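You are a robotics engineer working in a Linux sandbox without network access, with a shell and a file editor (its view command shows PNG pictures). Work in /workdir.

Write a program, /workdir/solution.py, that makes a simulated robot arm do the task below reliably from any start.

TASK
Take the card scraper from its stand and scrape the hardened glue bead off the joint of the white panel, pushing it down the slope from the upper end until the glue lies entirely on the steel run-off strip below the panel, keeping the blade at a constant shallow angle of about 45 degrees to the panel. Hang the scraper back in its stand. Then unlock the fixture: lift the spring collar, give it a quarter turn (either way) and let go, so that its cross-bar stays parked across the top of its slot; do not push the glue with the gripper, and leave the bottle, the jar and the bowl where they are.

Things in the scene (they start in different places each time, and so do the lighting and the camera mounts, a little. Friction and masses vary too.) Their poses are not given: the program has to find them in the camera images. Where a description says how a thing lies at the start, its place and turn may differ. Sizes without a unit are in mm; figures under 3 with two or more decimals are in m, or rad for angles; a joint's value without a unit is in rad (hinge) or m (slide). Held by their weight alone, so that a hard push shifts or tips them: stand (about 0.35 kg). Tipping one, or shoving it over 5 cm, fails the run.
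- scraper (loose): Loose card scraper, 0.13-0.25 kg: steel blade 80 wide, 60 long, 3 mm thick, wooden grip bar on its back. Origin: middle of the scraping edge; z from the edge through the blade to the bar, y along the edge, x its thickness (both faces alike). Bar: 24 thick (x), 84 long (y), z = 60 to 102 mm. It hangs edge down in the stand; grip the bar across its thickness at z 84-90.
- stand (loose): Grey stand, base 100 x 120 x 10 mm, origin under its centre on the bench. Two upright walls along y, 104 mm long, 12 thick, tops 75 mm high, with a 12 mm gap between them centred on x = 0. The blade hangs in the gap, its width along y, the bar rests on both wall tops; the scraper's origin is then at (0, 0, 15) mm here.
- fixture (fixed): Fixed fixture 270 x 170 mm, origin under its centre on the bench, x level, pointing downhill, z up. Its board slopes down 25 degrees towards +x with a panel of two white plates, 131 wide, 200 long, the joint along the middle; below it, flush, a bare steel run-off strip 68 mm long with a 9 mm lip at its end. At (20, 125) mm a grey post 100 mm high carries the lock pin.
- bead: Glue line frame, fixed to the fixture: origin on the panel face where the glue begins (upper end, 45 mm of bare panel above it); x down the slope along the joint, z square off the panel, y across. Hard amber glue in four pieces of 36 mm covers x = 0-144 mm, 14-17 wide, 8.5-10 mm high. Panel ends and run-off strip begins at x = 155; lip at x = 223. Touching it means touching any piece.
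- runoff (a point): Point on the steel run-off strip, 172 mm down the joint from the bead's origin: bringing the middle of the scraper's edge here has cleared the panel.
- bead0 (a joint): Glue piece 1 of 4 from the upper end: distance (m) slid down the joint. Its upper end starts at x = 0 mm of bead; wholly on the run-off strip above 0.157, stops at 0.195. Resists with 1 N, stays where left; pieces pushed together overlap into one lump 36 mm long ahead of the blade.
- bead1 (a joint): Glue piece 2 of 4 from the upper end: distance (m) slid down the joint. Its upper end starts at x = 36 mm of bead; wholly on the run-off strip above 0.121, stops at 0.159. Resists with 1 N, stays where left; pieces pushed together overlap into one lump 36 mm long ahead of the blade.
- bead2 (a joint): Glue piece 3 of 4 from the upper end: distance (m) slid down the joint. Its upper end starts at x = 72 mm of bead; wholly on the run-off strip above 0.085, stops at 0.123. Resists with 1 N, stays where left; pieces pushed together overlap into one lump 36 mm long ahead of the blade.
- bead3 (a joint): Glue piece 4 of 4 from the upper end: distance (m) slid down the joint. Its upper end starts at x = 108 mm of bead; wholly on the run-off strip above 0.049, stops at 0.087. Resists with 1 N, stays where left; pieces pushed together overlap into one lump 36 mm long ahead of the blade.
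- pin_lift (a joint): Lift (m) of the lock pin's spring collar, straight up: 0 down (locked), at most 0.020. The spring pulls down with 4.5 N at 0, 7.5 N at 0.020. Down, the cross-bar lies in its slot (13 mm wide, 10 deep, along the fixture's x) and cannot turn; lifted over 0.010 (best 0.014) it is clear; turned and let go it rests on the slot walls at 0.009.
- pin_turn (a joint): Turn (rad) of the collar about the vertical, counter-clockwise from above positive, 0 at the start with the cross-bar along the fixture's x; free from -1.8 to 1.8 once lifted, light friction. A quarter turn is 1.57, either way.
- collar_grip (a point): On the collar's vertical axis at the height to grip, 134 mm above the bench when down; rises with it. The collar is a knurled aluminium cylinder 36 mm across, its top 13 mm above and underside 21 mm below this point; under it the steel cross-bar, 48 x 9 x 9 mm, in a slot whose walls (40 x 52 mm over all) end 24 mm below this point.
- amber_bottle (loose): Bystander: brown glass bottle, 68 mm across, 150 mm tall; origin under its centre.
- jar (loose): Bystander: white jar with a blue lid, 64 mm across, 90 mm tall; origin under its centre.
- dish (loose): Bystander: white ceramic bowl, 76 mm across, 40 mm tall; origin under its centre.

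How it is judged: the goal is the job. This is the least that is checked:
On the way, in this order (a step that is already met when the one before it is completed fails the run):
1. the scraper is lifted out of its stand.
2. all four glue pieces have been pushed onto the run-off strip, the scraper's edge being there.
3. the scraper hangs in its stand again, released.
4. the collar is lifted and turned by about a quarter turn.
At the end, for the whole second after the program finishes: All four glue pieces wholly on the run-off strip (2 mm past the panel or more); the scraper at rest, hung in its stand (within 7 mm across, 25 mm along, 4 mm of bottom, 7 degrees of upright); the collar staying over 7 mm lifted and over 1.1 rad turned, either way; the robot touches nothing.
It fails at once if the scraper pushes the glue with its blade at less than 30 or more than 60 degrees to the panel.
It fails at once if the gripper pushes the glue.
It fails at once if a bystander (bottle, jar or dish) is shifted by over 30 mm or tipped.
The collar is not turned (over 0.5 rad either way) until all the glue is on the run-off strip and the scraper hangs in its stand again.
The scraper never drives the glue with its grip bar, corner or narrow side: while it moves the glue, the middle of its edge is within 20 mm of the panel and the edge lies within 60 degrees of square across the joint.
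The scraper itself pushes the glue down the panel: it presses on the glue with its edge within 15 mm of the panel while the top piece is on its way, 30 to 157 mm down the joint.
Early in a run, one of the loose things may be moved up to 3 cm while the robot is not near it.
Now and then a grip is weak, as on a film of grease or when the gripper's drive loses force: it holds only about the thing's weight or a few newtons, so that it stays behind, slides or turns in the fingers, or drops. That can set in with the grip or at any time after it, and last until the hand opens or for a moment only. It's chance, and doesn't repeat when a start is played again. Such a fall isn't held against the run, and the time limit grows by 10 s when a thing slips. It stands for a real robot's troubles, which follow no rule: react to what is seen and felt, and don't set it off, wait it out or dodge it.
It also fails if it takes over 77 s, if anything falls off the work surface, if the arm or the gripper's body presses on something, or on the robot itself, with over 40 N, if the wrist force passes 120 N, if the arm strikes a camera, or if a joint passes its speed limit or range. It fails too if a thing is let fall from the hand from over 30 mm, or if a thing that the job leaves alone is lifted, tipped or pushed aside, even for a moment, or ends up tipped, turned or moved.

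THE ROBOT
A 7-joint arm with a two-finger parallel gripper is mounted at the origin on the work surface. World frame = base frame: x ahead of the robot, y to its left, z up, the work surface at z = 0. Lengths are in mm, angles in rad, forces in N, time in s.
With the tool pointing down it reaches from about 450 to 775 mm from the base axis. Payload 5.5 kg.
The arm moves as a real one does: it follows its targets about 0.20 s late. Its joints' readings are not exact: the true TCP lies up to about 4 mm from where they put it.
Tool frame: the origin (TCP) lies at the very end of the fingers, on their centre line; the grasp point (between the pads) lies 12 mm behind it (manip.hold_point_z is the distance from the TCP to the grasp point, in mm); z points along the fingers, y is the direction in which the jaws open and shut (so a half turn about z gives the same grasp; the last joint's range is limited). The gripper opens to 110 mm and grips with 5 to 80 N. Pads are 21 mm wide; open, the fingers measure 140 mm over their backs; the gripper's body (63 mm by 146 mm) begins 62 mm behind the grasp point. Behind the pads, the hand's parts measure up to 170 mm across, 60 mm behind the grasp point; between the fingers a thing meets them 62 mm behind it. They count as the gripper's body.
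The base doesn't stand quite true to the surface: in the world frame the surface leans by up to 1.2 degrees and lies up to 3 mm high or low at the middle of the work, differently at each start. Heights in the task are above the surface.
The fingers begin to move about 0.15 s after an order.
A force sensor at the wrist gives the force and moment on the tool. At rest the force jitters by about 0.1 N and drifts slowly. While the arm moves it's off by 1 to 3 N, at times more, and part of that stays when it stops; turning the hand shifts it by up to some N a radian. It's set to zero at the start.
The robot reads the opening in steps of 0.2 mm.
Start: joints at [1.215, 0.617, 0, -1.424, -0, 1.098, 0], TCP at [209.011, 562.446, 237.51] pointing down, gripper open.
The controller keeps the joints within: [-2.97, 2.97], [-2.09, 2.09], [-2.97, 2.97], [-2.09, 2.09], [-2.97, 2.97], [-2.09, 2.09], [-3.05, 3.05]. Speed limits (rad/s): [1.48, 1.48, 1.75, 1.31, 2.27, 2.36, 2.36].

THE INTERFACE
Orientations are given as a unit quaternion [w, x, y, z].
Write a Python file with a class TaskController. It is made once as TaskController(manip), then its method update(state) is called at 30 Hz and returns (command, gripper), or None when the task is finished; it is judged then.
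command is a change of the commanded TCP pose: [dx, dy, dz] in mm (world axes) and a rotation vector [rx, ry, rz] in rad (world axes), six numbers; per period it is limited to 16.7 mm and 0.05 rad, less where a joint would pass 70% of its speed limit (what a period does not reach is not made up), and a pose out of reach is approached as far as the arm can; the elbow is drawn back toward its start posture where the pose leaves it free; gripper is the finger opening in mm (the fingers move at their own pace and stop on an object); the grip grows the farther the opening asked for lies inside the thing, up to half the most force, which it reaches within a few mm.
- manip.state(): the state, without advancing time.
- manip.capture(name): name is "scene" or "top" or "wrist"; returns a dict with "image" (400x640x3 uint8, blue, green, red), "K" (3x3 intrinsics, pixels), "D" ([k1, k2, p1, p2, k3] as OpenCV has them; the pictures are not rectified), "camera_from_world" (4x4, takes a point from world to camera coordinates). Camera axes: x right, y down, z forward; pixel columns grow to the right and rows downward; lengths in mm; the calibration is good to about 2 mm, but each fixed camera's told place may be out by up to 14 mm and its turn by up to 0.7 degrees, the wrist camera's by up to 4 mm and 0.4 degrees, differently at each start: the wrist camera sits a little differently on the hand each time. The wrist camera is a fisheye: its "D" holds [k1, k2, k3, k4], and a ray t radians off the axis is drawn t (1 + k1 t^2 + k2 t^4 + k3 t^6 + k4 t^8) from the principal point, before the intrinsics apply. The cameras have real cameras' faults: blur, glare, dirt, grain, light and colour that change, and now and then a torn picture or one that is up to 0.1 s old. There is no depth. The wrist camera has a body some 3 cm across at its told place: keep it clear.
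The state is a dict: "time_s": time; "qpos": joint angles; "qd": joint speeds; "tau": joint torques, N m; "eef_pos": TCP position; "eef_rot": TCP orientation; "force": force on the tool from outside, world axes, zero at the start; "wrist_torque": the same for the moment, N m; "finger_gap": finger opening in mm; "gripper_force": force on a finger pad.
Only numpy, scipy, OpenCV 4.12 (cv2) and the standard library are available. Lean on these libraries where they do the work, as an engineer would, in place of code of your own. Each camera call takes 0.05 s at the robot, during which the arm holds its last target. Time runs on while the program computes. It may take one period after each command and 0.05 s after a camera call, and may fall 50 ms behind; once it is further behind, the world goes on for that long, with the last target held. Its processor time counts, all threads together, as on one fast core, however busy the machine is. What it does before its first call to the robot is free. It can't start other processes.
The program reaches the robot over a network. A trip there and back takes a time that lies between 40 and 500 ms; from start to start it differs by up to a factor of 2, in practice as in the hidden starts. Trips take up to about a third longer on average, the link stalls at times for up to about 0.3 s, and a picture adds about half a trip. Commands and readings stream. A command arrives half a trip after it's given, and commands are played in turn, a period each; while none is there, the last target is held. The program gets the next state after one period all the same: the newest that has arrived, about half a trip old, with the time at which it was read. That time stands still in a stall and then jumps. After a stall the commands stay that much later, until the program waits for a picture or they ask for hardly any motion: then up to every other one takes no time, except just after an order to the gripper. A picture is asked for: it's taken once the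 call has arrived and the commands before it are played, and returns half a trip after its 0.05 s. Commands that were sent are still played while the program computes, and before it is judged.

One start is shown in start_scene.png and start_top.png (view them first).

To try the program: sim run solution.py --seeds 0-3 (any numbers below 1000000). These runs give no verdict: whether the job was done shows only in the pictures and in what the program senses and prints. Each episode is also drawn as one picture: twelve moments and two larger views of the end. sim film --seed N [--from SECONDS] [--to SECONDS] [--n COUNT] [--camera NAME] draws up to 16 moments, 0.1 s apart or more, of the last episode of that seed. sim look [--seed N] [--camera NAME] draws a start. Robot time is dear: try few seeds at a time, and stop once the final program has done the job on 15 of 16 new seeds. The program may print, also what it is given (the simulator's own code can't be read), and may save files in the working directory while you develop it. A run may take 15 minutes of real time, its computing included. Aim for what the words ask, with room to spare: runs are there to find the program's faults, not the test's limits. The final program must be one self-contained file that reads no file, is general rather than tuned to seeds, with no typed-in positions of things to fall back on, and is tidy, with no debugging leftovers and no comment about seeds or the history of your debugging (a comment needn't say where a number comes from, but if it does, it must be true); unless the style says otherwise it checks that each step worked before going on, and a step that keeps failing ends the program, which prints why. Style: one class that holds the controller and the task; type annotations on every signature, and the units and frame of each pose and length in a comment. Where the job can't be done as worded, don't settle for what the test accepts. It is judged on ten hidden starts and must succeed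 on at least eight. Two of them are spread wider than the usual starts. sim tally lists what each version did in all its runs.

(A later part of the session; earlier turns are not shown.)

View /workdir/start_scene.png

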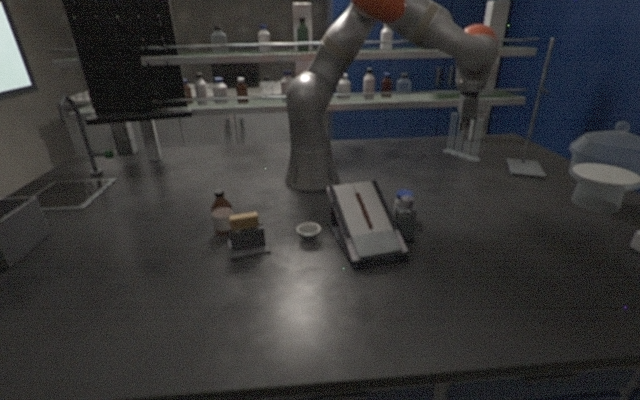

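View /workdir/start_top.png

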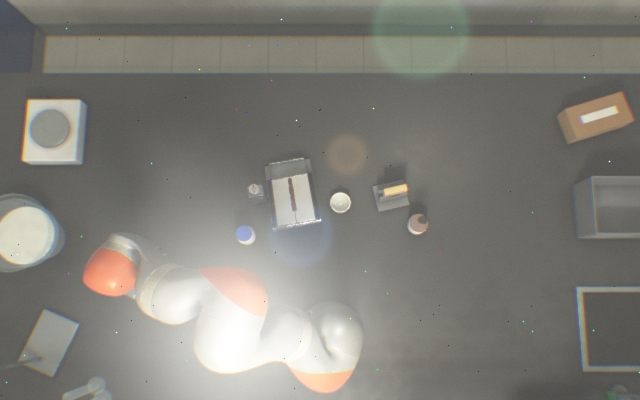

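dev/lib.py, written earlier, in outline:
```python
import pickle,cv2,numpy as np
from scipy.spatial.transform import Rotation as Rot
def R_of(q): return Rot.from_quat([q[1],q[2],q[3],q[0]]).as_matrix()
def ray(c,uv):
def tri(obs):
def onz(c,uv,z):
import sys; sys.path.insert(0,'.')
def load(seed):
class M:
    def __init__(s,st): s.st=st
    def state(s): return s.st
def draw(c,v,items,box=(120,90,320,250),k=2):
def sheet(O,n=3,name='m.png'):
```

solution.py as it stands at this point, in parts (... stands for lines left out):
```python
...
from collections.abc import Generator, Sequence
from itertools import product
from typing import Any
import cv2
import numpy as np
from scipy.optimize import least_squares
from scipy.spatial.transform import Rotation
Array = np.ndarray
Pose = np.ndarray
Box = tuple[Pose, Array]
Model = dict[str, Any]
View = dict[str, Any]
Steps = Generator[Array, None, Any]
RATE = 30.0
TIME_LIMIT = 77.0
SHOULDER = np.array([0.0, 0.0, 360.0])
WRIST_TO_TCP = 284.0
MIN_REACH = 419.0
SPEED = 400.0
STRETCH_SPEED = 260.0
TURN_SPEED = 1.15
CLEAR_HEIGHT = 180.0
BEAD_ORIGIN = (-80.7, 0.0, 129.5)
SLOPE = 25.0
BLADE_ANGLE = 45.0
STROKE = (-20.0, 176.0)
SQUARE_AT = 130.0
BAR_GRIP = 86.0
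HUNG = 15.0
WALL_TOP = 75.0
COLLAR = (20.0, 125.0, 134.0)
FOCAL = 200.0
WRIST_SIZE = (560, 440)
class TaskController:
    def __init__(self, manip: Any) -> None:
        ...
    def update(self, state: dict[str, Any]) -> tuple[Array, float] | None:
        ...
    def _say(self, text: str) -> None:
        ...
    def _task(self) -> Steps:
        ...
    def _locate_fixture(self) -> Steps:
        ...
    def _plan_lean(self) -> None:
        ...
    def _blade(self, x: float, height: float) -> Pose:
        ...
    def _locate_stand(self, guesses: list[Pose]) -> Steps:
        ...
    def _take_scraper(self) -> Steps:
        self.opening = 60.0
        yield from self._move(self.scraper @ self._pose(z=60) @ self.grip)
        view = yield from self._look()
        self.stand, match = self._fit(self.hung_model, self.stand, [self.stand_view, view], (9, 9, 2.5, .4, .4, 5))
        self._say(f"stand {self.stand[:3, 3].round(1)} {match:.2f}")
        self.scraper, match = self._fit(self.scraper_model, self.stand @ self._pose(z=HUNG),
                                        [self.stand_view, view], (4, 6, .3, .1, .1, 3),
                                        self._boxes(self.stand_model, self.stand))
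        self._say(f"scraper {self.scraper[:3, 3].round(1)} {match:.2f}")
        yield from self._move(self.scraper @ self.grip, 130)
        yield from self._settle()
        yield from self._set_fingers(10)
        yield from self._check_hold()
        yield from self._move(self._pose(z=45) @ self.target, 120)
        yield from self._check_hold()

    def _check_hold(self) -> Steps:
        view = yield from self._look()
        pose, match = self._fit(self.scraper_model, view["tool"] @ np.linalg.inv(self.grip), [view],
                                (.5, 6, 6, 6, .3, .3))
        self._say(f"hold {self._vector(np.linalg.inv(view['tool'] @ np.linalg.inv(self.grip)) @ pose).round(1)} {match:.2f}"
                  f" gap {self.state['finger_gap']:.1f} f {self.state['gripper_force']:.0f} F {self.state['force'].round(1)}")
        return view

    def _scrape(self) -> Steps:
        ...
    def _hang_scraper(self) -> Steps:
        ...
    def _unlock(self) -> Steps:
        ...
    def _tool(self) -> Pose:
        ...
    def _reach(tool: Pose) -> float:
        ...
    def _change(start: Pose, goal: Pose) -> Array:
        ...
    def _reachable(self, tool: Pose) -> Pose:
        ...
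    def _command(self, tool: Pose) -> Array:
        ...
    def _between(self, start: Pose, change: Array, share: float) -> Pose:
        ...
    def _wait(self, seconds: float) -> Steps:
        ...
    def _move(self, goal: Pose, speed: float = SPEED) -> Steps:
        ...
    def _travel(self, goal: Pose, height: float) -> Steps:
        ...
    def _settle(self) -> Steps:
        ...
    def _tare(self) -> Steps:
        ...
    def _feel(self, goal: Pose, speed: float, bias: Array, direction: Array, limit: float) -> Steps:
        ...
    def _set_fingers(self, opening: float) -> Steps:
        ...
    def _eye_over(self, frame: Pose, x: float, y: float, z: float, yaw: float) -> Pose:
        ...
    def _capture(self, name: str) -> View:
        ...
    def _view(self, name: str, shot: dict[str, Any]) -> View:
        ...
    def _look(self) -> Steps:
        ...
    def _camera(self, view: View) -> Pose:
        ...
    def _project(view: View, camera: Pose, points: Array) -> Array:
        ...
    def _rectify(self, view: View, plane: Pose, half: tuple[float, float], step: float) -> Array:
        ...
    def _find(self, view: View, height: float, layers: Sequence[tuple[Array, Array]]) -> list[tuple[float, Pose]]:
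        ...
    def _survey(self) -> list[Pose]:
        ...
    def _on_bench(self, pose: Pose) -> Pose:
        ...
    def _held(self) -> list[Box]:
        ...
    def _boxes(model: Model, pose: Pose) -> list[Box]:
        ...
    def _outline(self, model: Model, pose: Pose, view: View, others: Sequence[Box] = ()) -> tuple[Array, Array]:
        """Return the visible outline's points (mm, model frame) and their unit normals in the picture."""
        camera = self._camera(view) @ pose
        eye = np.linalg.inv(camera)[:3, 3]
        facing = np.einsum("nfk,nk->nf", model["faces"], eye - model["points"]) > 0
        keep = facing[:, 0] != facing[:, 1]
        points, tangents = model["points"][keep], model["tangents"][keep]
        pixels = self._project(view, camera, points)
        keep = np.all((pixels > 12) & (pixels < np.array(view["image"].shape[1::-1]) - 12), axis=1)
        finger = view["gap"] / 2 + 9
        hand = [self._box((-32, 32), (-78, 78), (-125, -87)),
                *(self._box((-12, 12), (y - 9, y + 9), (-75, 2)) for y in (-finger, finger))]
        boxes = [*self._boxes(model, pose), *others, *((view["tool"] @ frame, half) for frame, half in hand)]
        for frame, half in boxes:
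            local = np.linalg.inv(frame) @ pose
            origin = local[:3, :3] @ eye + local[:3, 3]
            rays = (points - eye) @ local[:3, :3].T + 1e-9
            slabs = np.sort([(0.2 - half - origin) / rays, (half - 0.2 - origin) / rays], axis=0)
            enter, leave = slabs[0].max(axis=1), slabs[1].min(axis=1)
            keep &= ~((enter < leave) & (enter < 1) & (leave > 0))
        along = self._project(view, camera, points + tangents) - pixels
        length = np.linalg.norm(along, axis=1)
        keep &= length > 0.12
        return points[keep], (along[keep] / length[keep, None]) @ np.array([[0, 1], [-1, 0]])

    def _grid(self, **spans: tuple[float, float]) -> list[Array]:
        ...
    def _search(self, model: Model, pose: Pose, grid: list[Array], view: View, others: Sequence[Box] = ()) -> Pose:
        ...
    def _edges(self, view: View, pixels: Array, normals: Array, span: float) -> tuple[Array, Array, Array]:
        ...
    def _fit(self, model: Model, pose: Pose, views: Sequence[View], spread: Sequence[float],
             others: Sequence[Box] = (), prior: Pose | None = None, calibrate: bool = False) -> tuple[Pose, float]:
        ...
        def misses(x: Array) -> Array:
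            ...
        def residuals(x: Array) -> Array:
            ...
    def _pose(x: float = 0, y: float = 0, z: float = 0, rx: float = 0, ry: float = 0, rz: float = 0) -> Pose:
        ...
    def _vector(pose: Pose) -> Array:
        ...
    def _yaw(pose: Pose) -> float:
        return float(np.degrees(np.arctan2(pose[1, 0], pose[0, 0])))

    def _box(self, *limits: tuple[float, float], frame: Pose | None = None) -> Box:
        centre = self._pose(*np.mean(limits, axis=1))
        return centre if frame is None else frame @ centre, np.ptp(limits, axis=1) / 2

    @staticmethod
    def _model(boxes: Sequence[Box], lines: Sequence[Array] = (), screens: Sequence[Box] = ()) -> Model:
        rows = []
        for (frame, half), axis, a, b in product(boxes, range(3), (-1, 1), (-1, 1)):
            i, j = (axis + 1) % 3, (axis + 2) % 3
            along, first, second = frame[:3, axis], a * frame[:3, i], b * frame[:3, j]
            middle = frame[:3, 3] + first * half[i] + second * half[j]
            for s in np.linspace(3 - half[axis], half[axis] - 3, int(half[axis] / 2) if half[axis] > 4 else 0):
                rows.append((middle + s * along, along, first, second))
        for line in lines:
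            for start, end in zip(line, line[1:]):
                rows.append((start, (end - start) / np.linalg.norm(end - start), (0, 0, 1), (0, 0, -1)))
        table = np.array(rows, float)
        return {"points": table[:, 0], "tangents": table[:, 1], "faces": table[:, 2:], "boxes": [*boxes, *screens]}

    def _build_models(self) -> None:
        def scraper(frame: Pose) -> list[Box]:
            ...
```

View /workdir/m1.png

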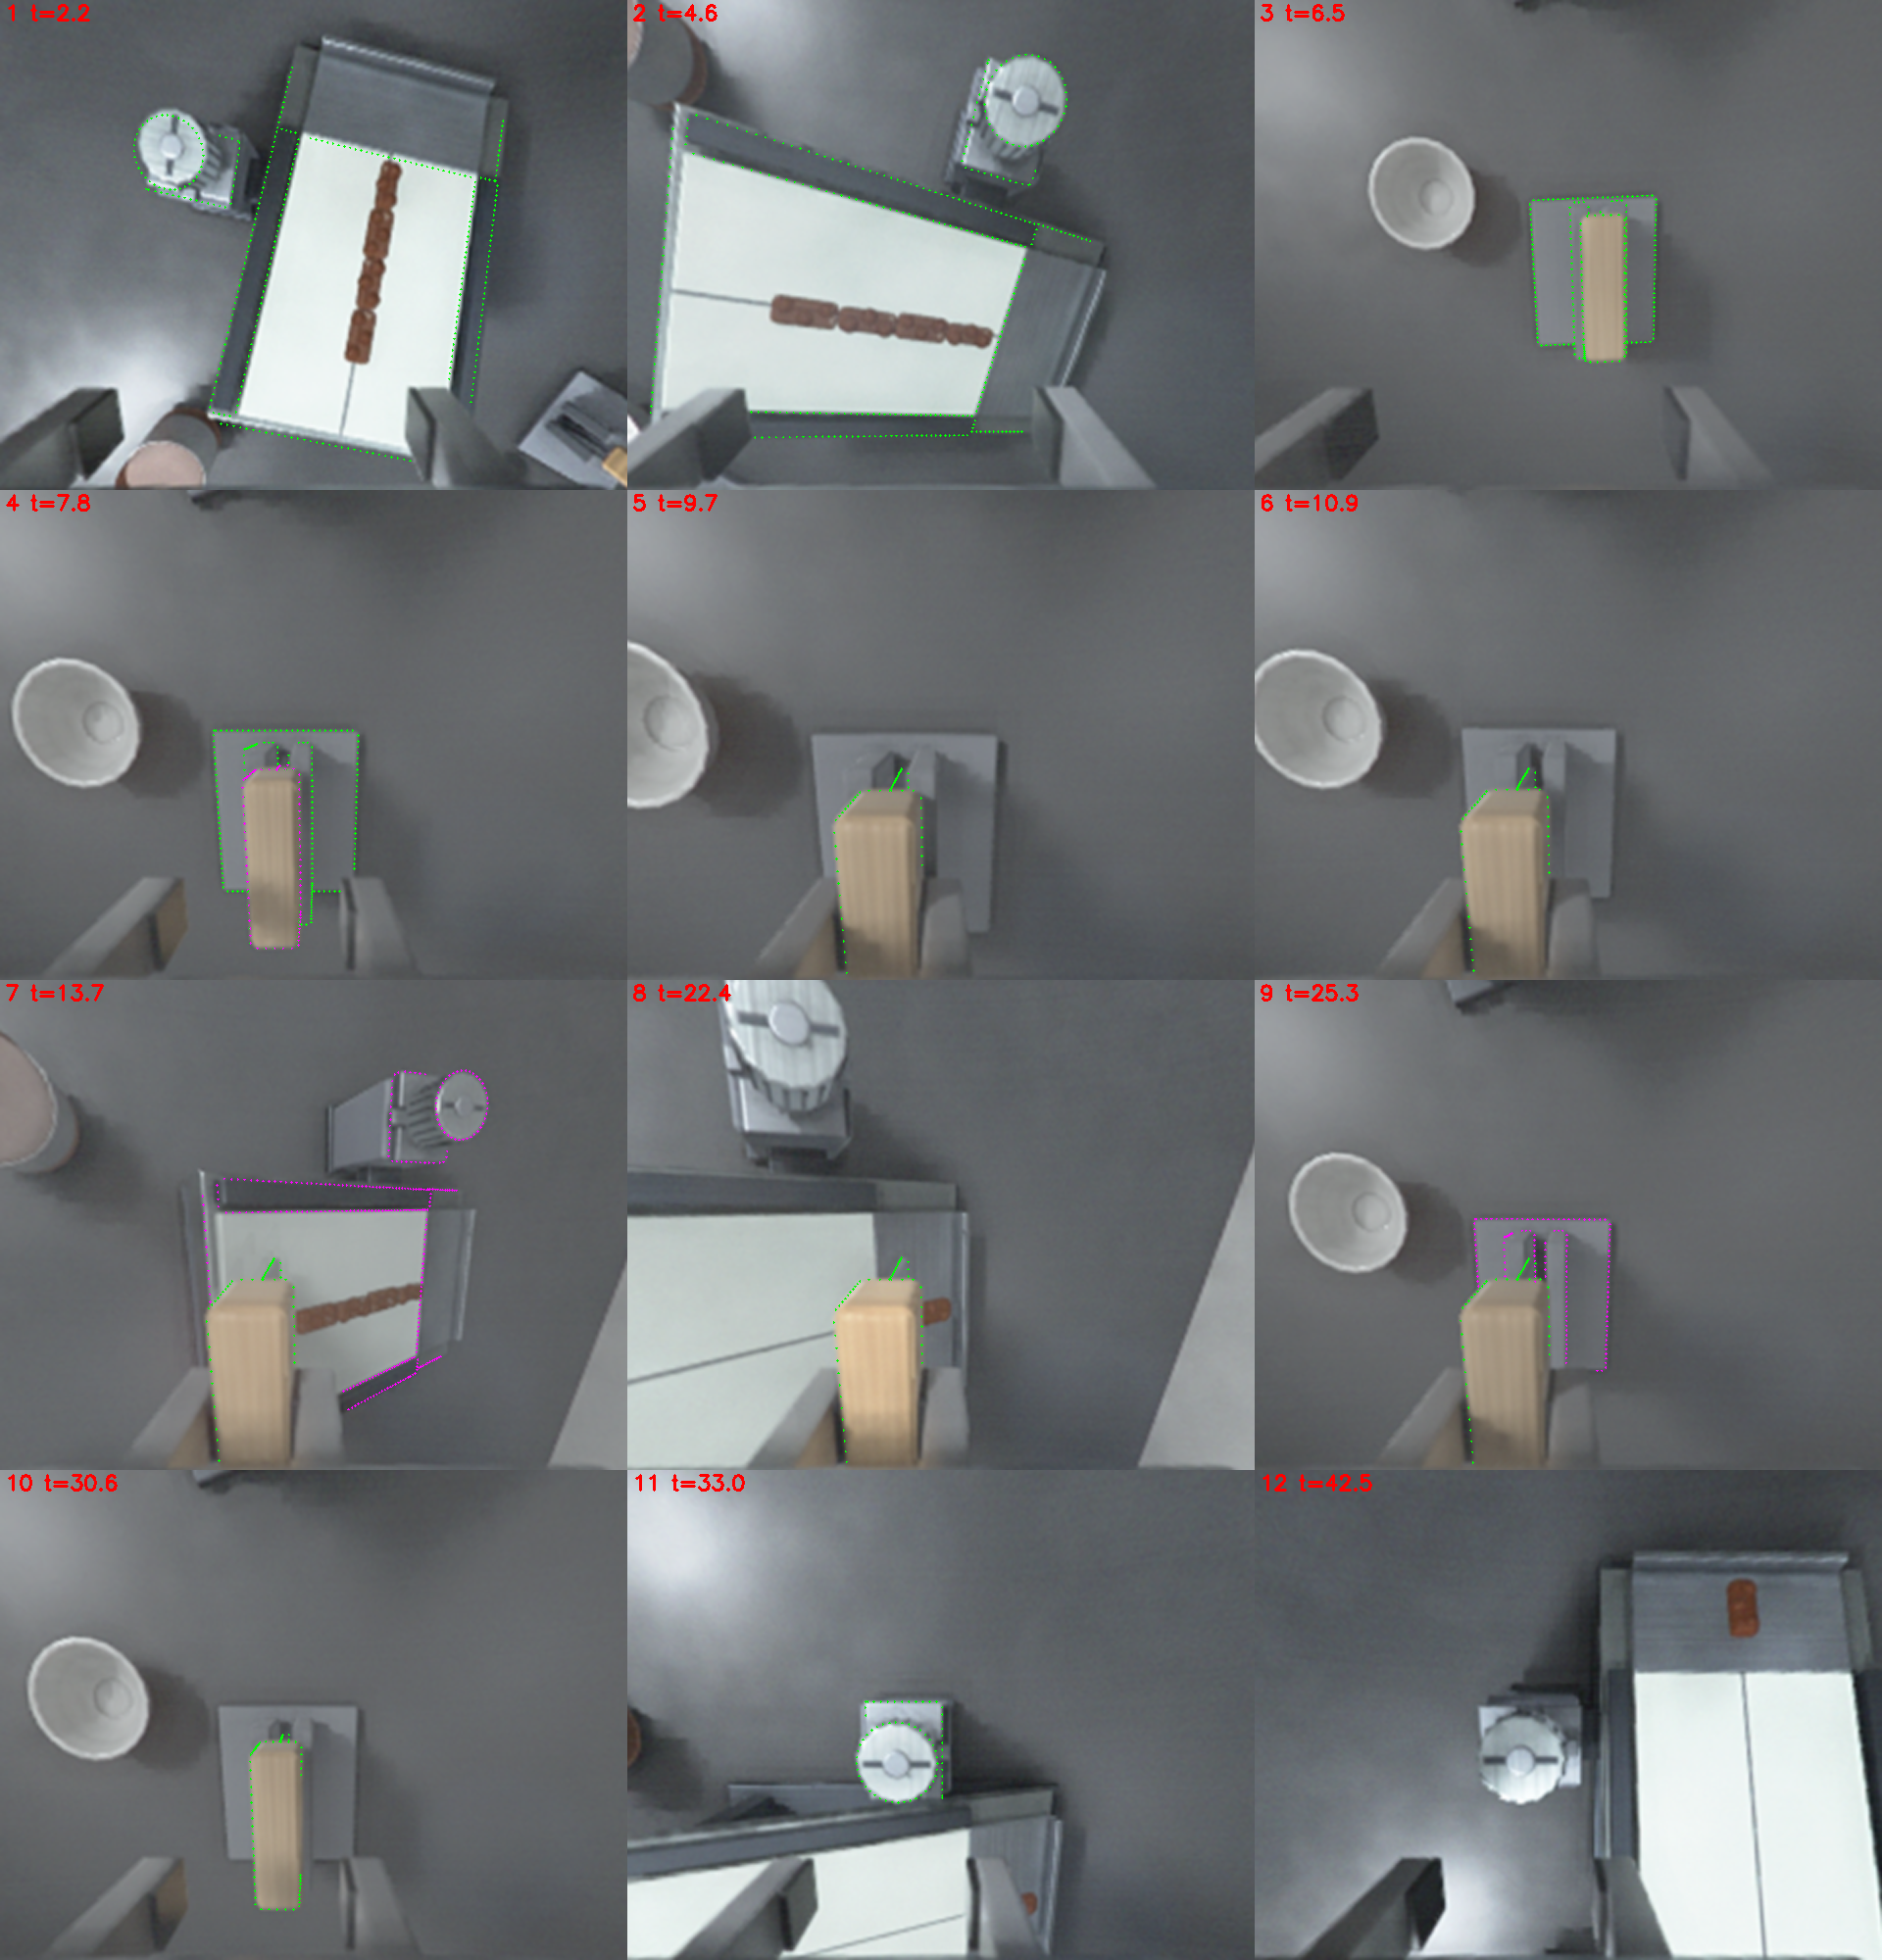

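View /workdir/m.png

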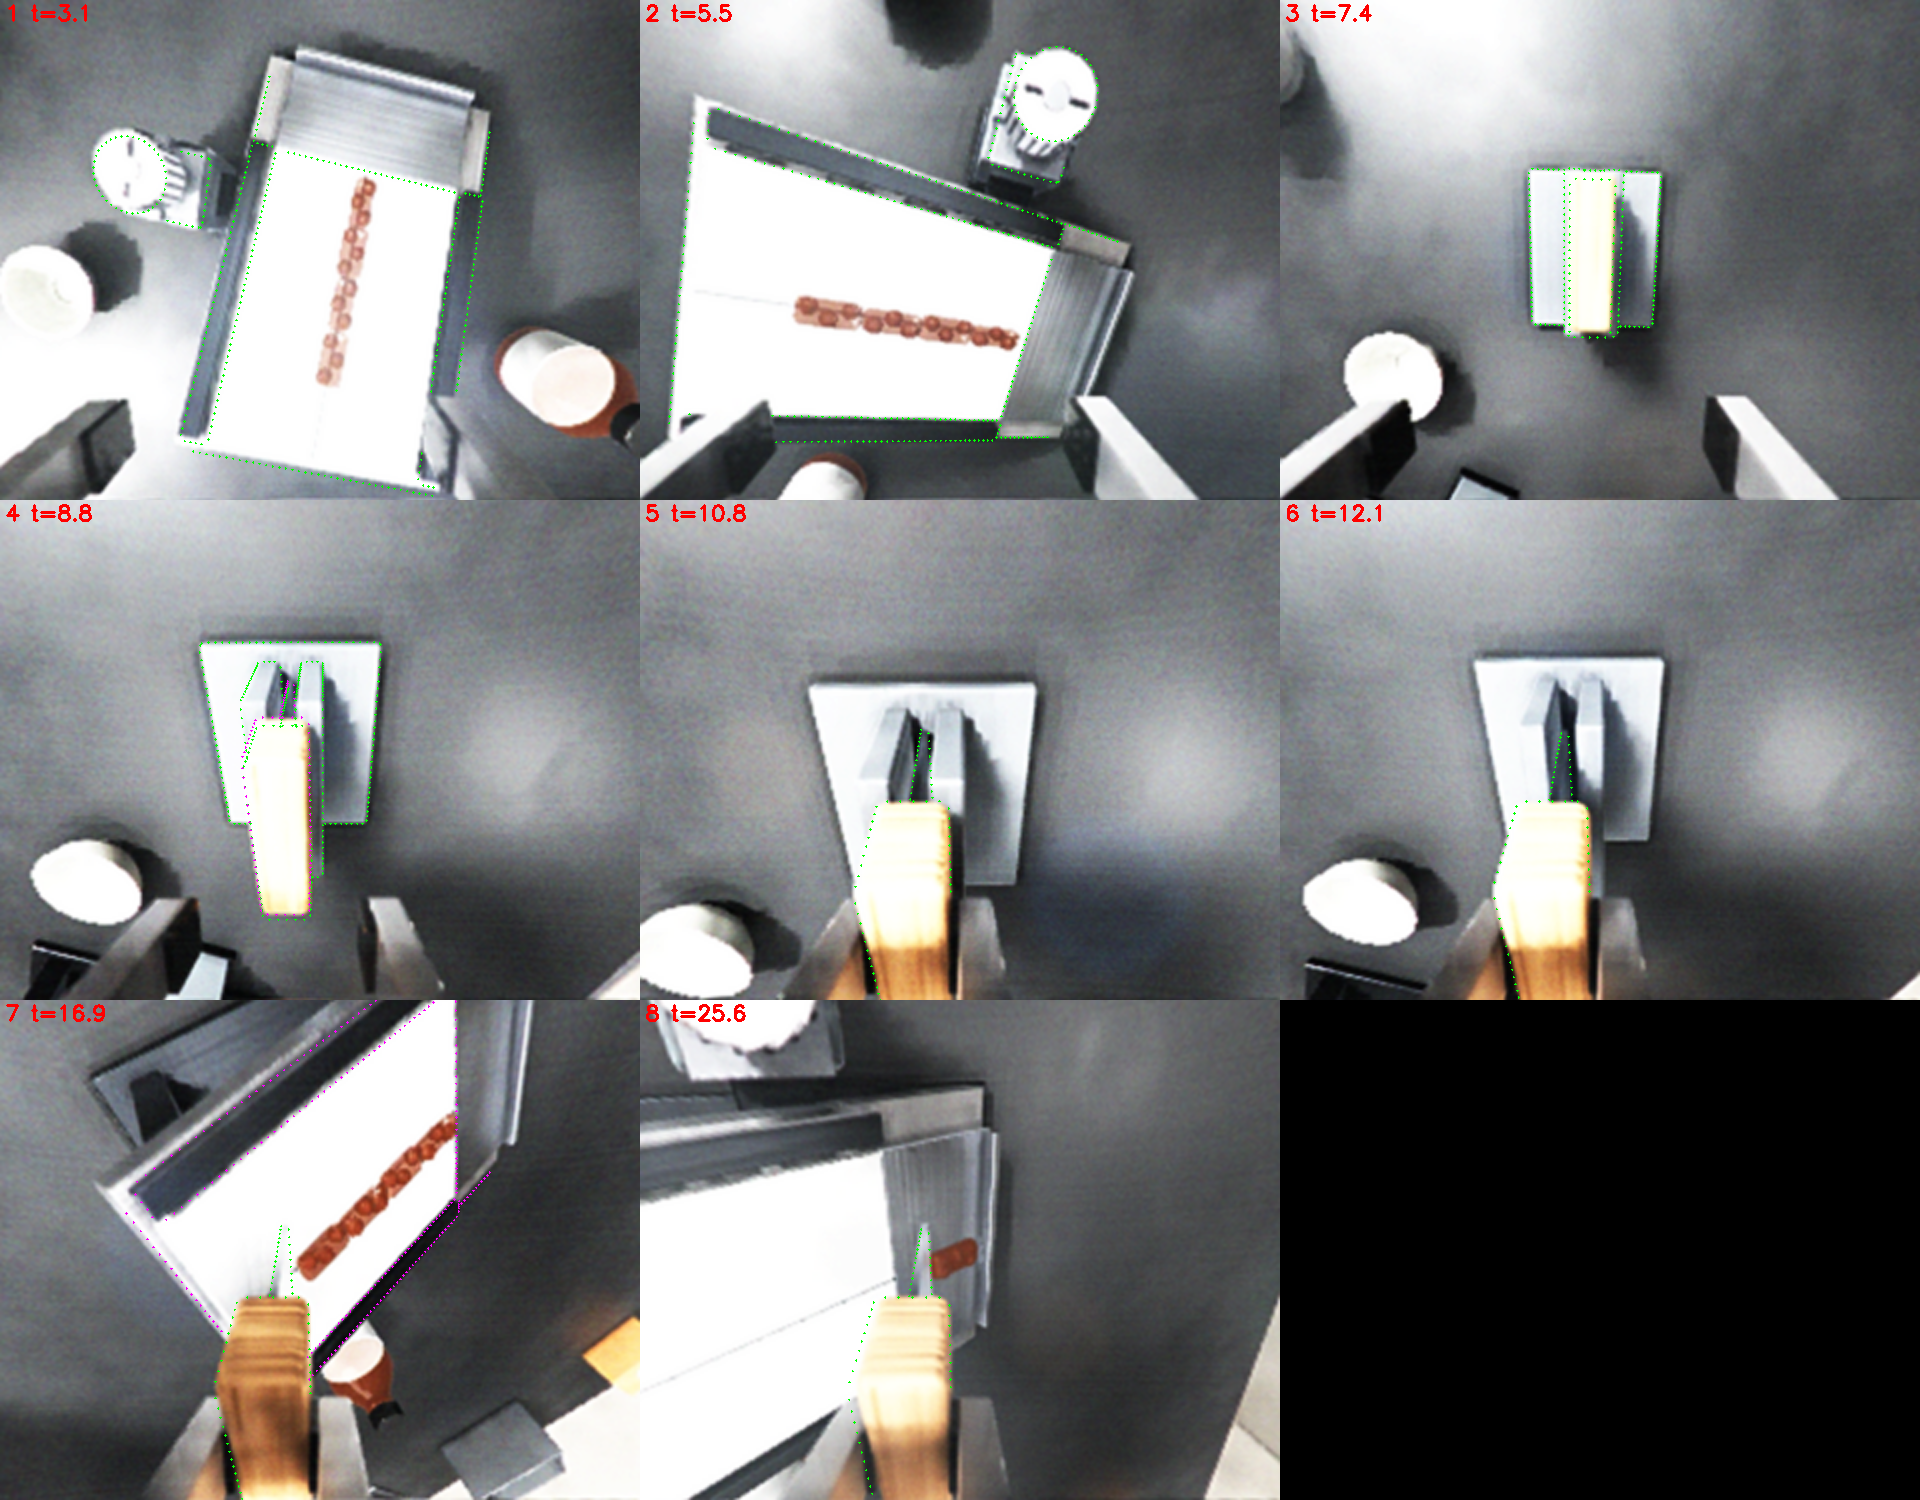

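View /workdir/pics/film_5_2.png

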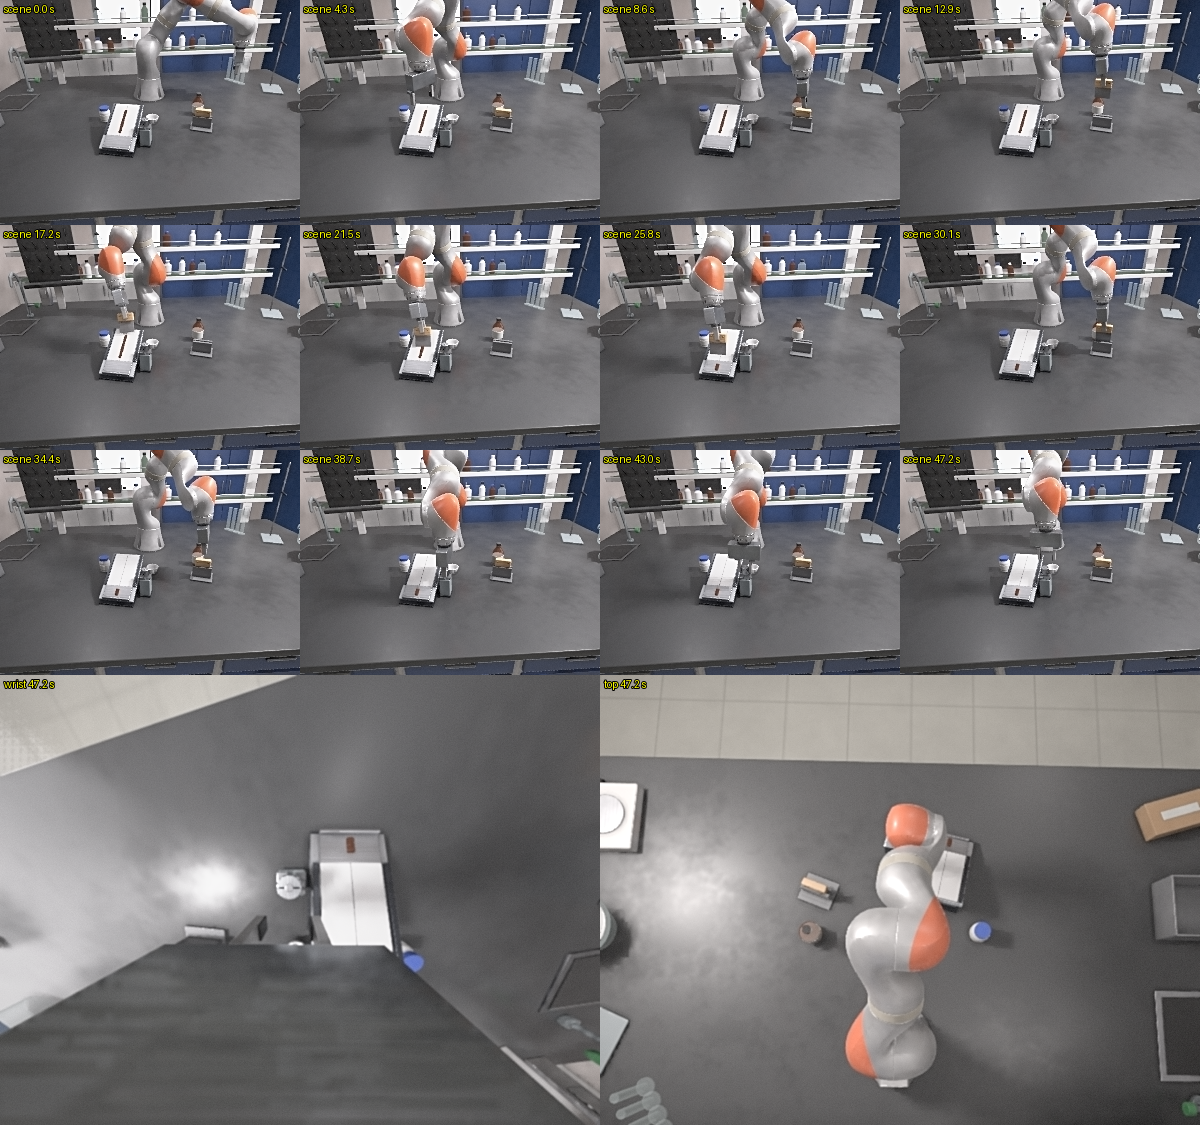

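```bash
cd /workdir; python3 - <<'E'
s=open('solution.py').read()
s=s.replace('''        points, tangents = model["points"][keep], model["tangents"][keep]
''','''        points, tangents = model["points"][keep], model["tangents"][keep]
        outward = np.cross(tangents, eye - points)
        outward *= np.sign(np.einsum("nk,nfk->n", outward, model["faces"][keep]))[:, None]
        points = points + model["radii"][keep, None] * outward / (np.linalg.norm(outward, axis=1)[:, None] + 1e-9)
''')
s=s.replace('''lines: Sequence[Array] = (), screens: Sequence[Box] = ()) -> Model:
        rows = []
        for (frame, half), axis, a, b in product(boxes, range(3), (-1, 1), (-1, 1)):
''','''lines: Sequence[Array] = (), screens: Sequence[Box] = (),
               rounding: float = 0.0) -> Model:
        rows, radii = [], []
        boxes = [(frame, half - rounding * (index == 0)) for index, (frame, half) in enumerate(boxes)]
        for (index, (frame, half)), axis, a, b in product(enumerate(boxes), range(3), (-1, 1), (-1, 1)):
''')
s=s.replace('''                rows.append((middle + s * along, along, first, second))
''','''                rows.append((middle + s * along, along, first, second))
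                radii.append(rounding * (index == 0))
''')
s=s.replace('''(0, 0, 1), (0, 0, -1)))
''','''(0, 0, 1), (0, 0, -1)))
                radii.append(0.0)
''')
s=s.replace('''"faces": table[:, 2:], ''','''"faces": table[:, 2:], "radii": np.array(radii), ''')
s=s.replace("np.linspace(3 - half[axis], half[axis] - 3, int(half[axis] / 2) if half[axis] > 4 else 0)","np.linspace(1 - half[axis], half[axis] - 1, int(half[axis] / 2) + 1 if half[axis] > 4 else 0)")
open('solution.py','w').write(s)
E
cat > dev/t2.py <<'E'
from lib import *
import solution
D=[]
for seed in (0,1,2):
    L=load(seed); c=solution.TaskController(M([r for r in L if r[0]=='st'][0][1])); V=views(c,L)
    fits=[r for r in L if r[0]=='fit' and r[1]=='scraper_model']; c.mount=fits[-1][7]; D.append((c,V,fits))
for r,hx,hy in[(0.01,11.6,41.6),(2,12,42),(3,12,42),(4,12,42),(5,12,42),(3,12,43)]:
    print('r',r,hx,hy)
    for c,V,fits in D:
        m=c._model([c._box((-hx,hx),(-hy,hy),(60,102)),c._box((-1.5,1.5),(-40,40),(0,60))],rounding=r)
        f=fits[0]; p,q=c._fit(m,f[2],[V[i] for i in f[3]],*f[4]); G=np.linalg.inv(V[5]['tool'])@p; out=[f'{q:.2f} {c._vector(np.linalg.inv(f[2])@p)[:2].round(1)}']
        for f in fits[1:6]:
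            v=V[f[3][0]]; B=c._pose(z=86); p0=v['tool']@G
            p,q=c._fit(m,p0,[v],(.5,8,8,8,.3,.3)); out.append(f"{c._vector(np.linalg.inv(p0@B)@p@B)[1:4].round(1)}{q:.2f}")
        print(*out)
E
python3 dev/t2.py
```

```text
r 0.01 11.6 41.6
0.48 [-0.2  4.1] [-2.2 -1.4  2. ]0.66 [-0.7 -1.4  0.5]0.62 [-2.5 -4.6  0.1]0.45 [ 4.4  6.1 -0.8]0.60
0.79 [0.1 0.3] [-1.  -1.4  2.4]0.79 [-0.6 -1.9  2.1]0.54 [-0.7 -1.8  2.4]0.77 [-1.1 -2.   3.4]0.78 [-0.1 -0.1  1.9]0.79
0.90 [-0. -0.] [-1.3 -4.4  1.9]0.88 [-1.2 -3.2  2.1]0.86 [-0.6 -6.1  1.5]0.79 [-1.  -1.6  2. ]0.84 [-1.  -4.2  1.9]0.88
r 2 12 42
0.61 [-0.2  3.7] [-1.3 -1.3  1.8]0.70 [-1.5 -1.8  0.7]0.79 [-1.8 -4.9  1.4]0.58 [ 3.5  3.6 -0.2]0.59
0.79 [0.2 0.2] [-0.6 -1.3  2.1]0.76 [-0.3 -1.6  1.9]0.63 [-0.5 -1.7  2.2]0.78 [-1.4 -2.9  3.4]0.77 [ 0.1 -0.3  1.6]0.83
0.95 [ 0.  -0.1] [-1.1 -5.5  2. ]0.83 [-1.  -4.1  2.2]0.74 [-0.6 -7.8  0.5]0.74 [-1.1 -3.2  1.6]0.79 [-0.9 -4.9  1.8]0.80
r 3 12 42
0.60 [-0.3  3.8] [-0.3 -0.5  1.5]0.67 [-0.6 -1.1  0.6]0.75 [-0.9 -4.7  1.7]0.51 [ 0.2 -2.6  2.2]0.62
0.81 [ 0.1 -0. ] [ 0.1 -0.7  1.6]0.76 [ 0.3 -1.4  1.6]0.57 [ 0.2 -0.9  1.6]0.78 [-0.9 -2.5  2.5]0.78 [0.8 0.7 1.2]0.79
0.95 [-0.  -0.2] [-0.8 -4.5  1.7]0.82 [-0.7 -2.7  1.8]0.76 [-0.2 -0.1  1.2]0.71 [-0.7 -1.6  1.4]0.77 [-0.6 -3.9  1.4]0.82
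r 4 12 42
0.55 [-0.3  3.8] [0.4 0.2 1. ]0.71 [0.6 0.2 0.3]0.83 [-4.  -4.3  0.2]0.44 [ 0.9 -2.4  1.4]0.72
0.78 [ 0.1 -0.1] [0.7 0.4 1.2]0.79 [ 0.8 -0.9  1.2]0.52 [0.9 0.1 0.9]0.76 [-0.2 -1.1  2. ]0.81 [1.6 2.1 0.5]0.81
0.92 [-0.1 -0.1] [-0.6 -3.5  1.6]0.80 [-0.5 -1.5  1.6]0.82 [-0.2 -5.7 -0.4]0.79 [-0.5 -0.4  1.3]0.76 [-0.4 -3.   1.2]0.81
r 5 12 42
0.51 [-0.5  4.3] [0.8 1.  1.7]0.65 [1.  0.9 0.6]0.78 [ 0.1 -3.3  1.4]0.39 [ 1.4 -1.4  1.4]0.71
0.68 [-0.   0.1] [1.2 0.6 0.7]0.72 [ 1.2 -0.2  0.9]0.57 [ 1.   0.4 -0.3]0.73 [-2.5 -3.3  2.7]0.58 [2.  2.7 0.9]0.72
0.91 [-0.2 -0. ] [-0.5 -2.5  1.5]0.81 [-0.3 -1.   1.3]0.77 [-0.1 -4.3 -0.4]0.80 [-0.3  0.2  1. ]0.78 [-0.2 -1.8  1. ]0.79
r 3 12 43
0.57 [-0.4  3.5] [-1.3 -0.6  1.5]0.68 [-1.2 -0.8  0.8]0.77 [-1.6 -4.2  1.4]0.50 [ 4.1  5.1 -0.8]0.58
0.81 [0.  0.1] [-1.2 -0.7  2. ]0.75 [-0.9 -1.4  1.6]0.57 [-0.7 -0.9  2.1]0.79 [-1.5 -2.7  3.1]0.73 [-0.4  0.5  1.7]0.81
0.89 [-0.1 -0.6] [-1.5 -4.8  2.1]0.78 [-1.4 -3.4  2.3]0.76 [-1.  -6.   0.1]0.75 [-1.5 -1.5  2. ]0.74 [-1.3 -4.5  1.8]0.80
```

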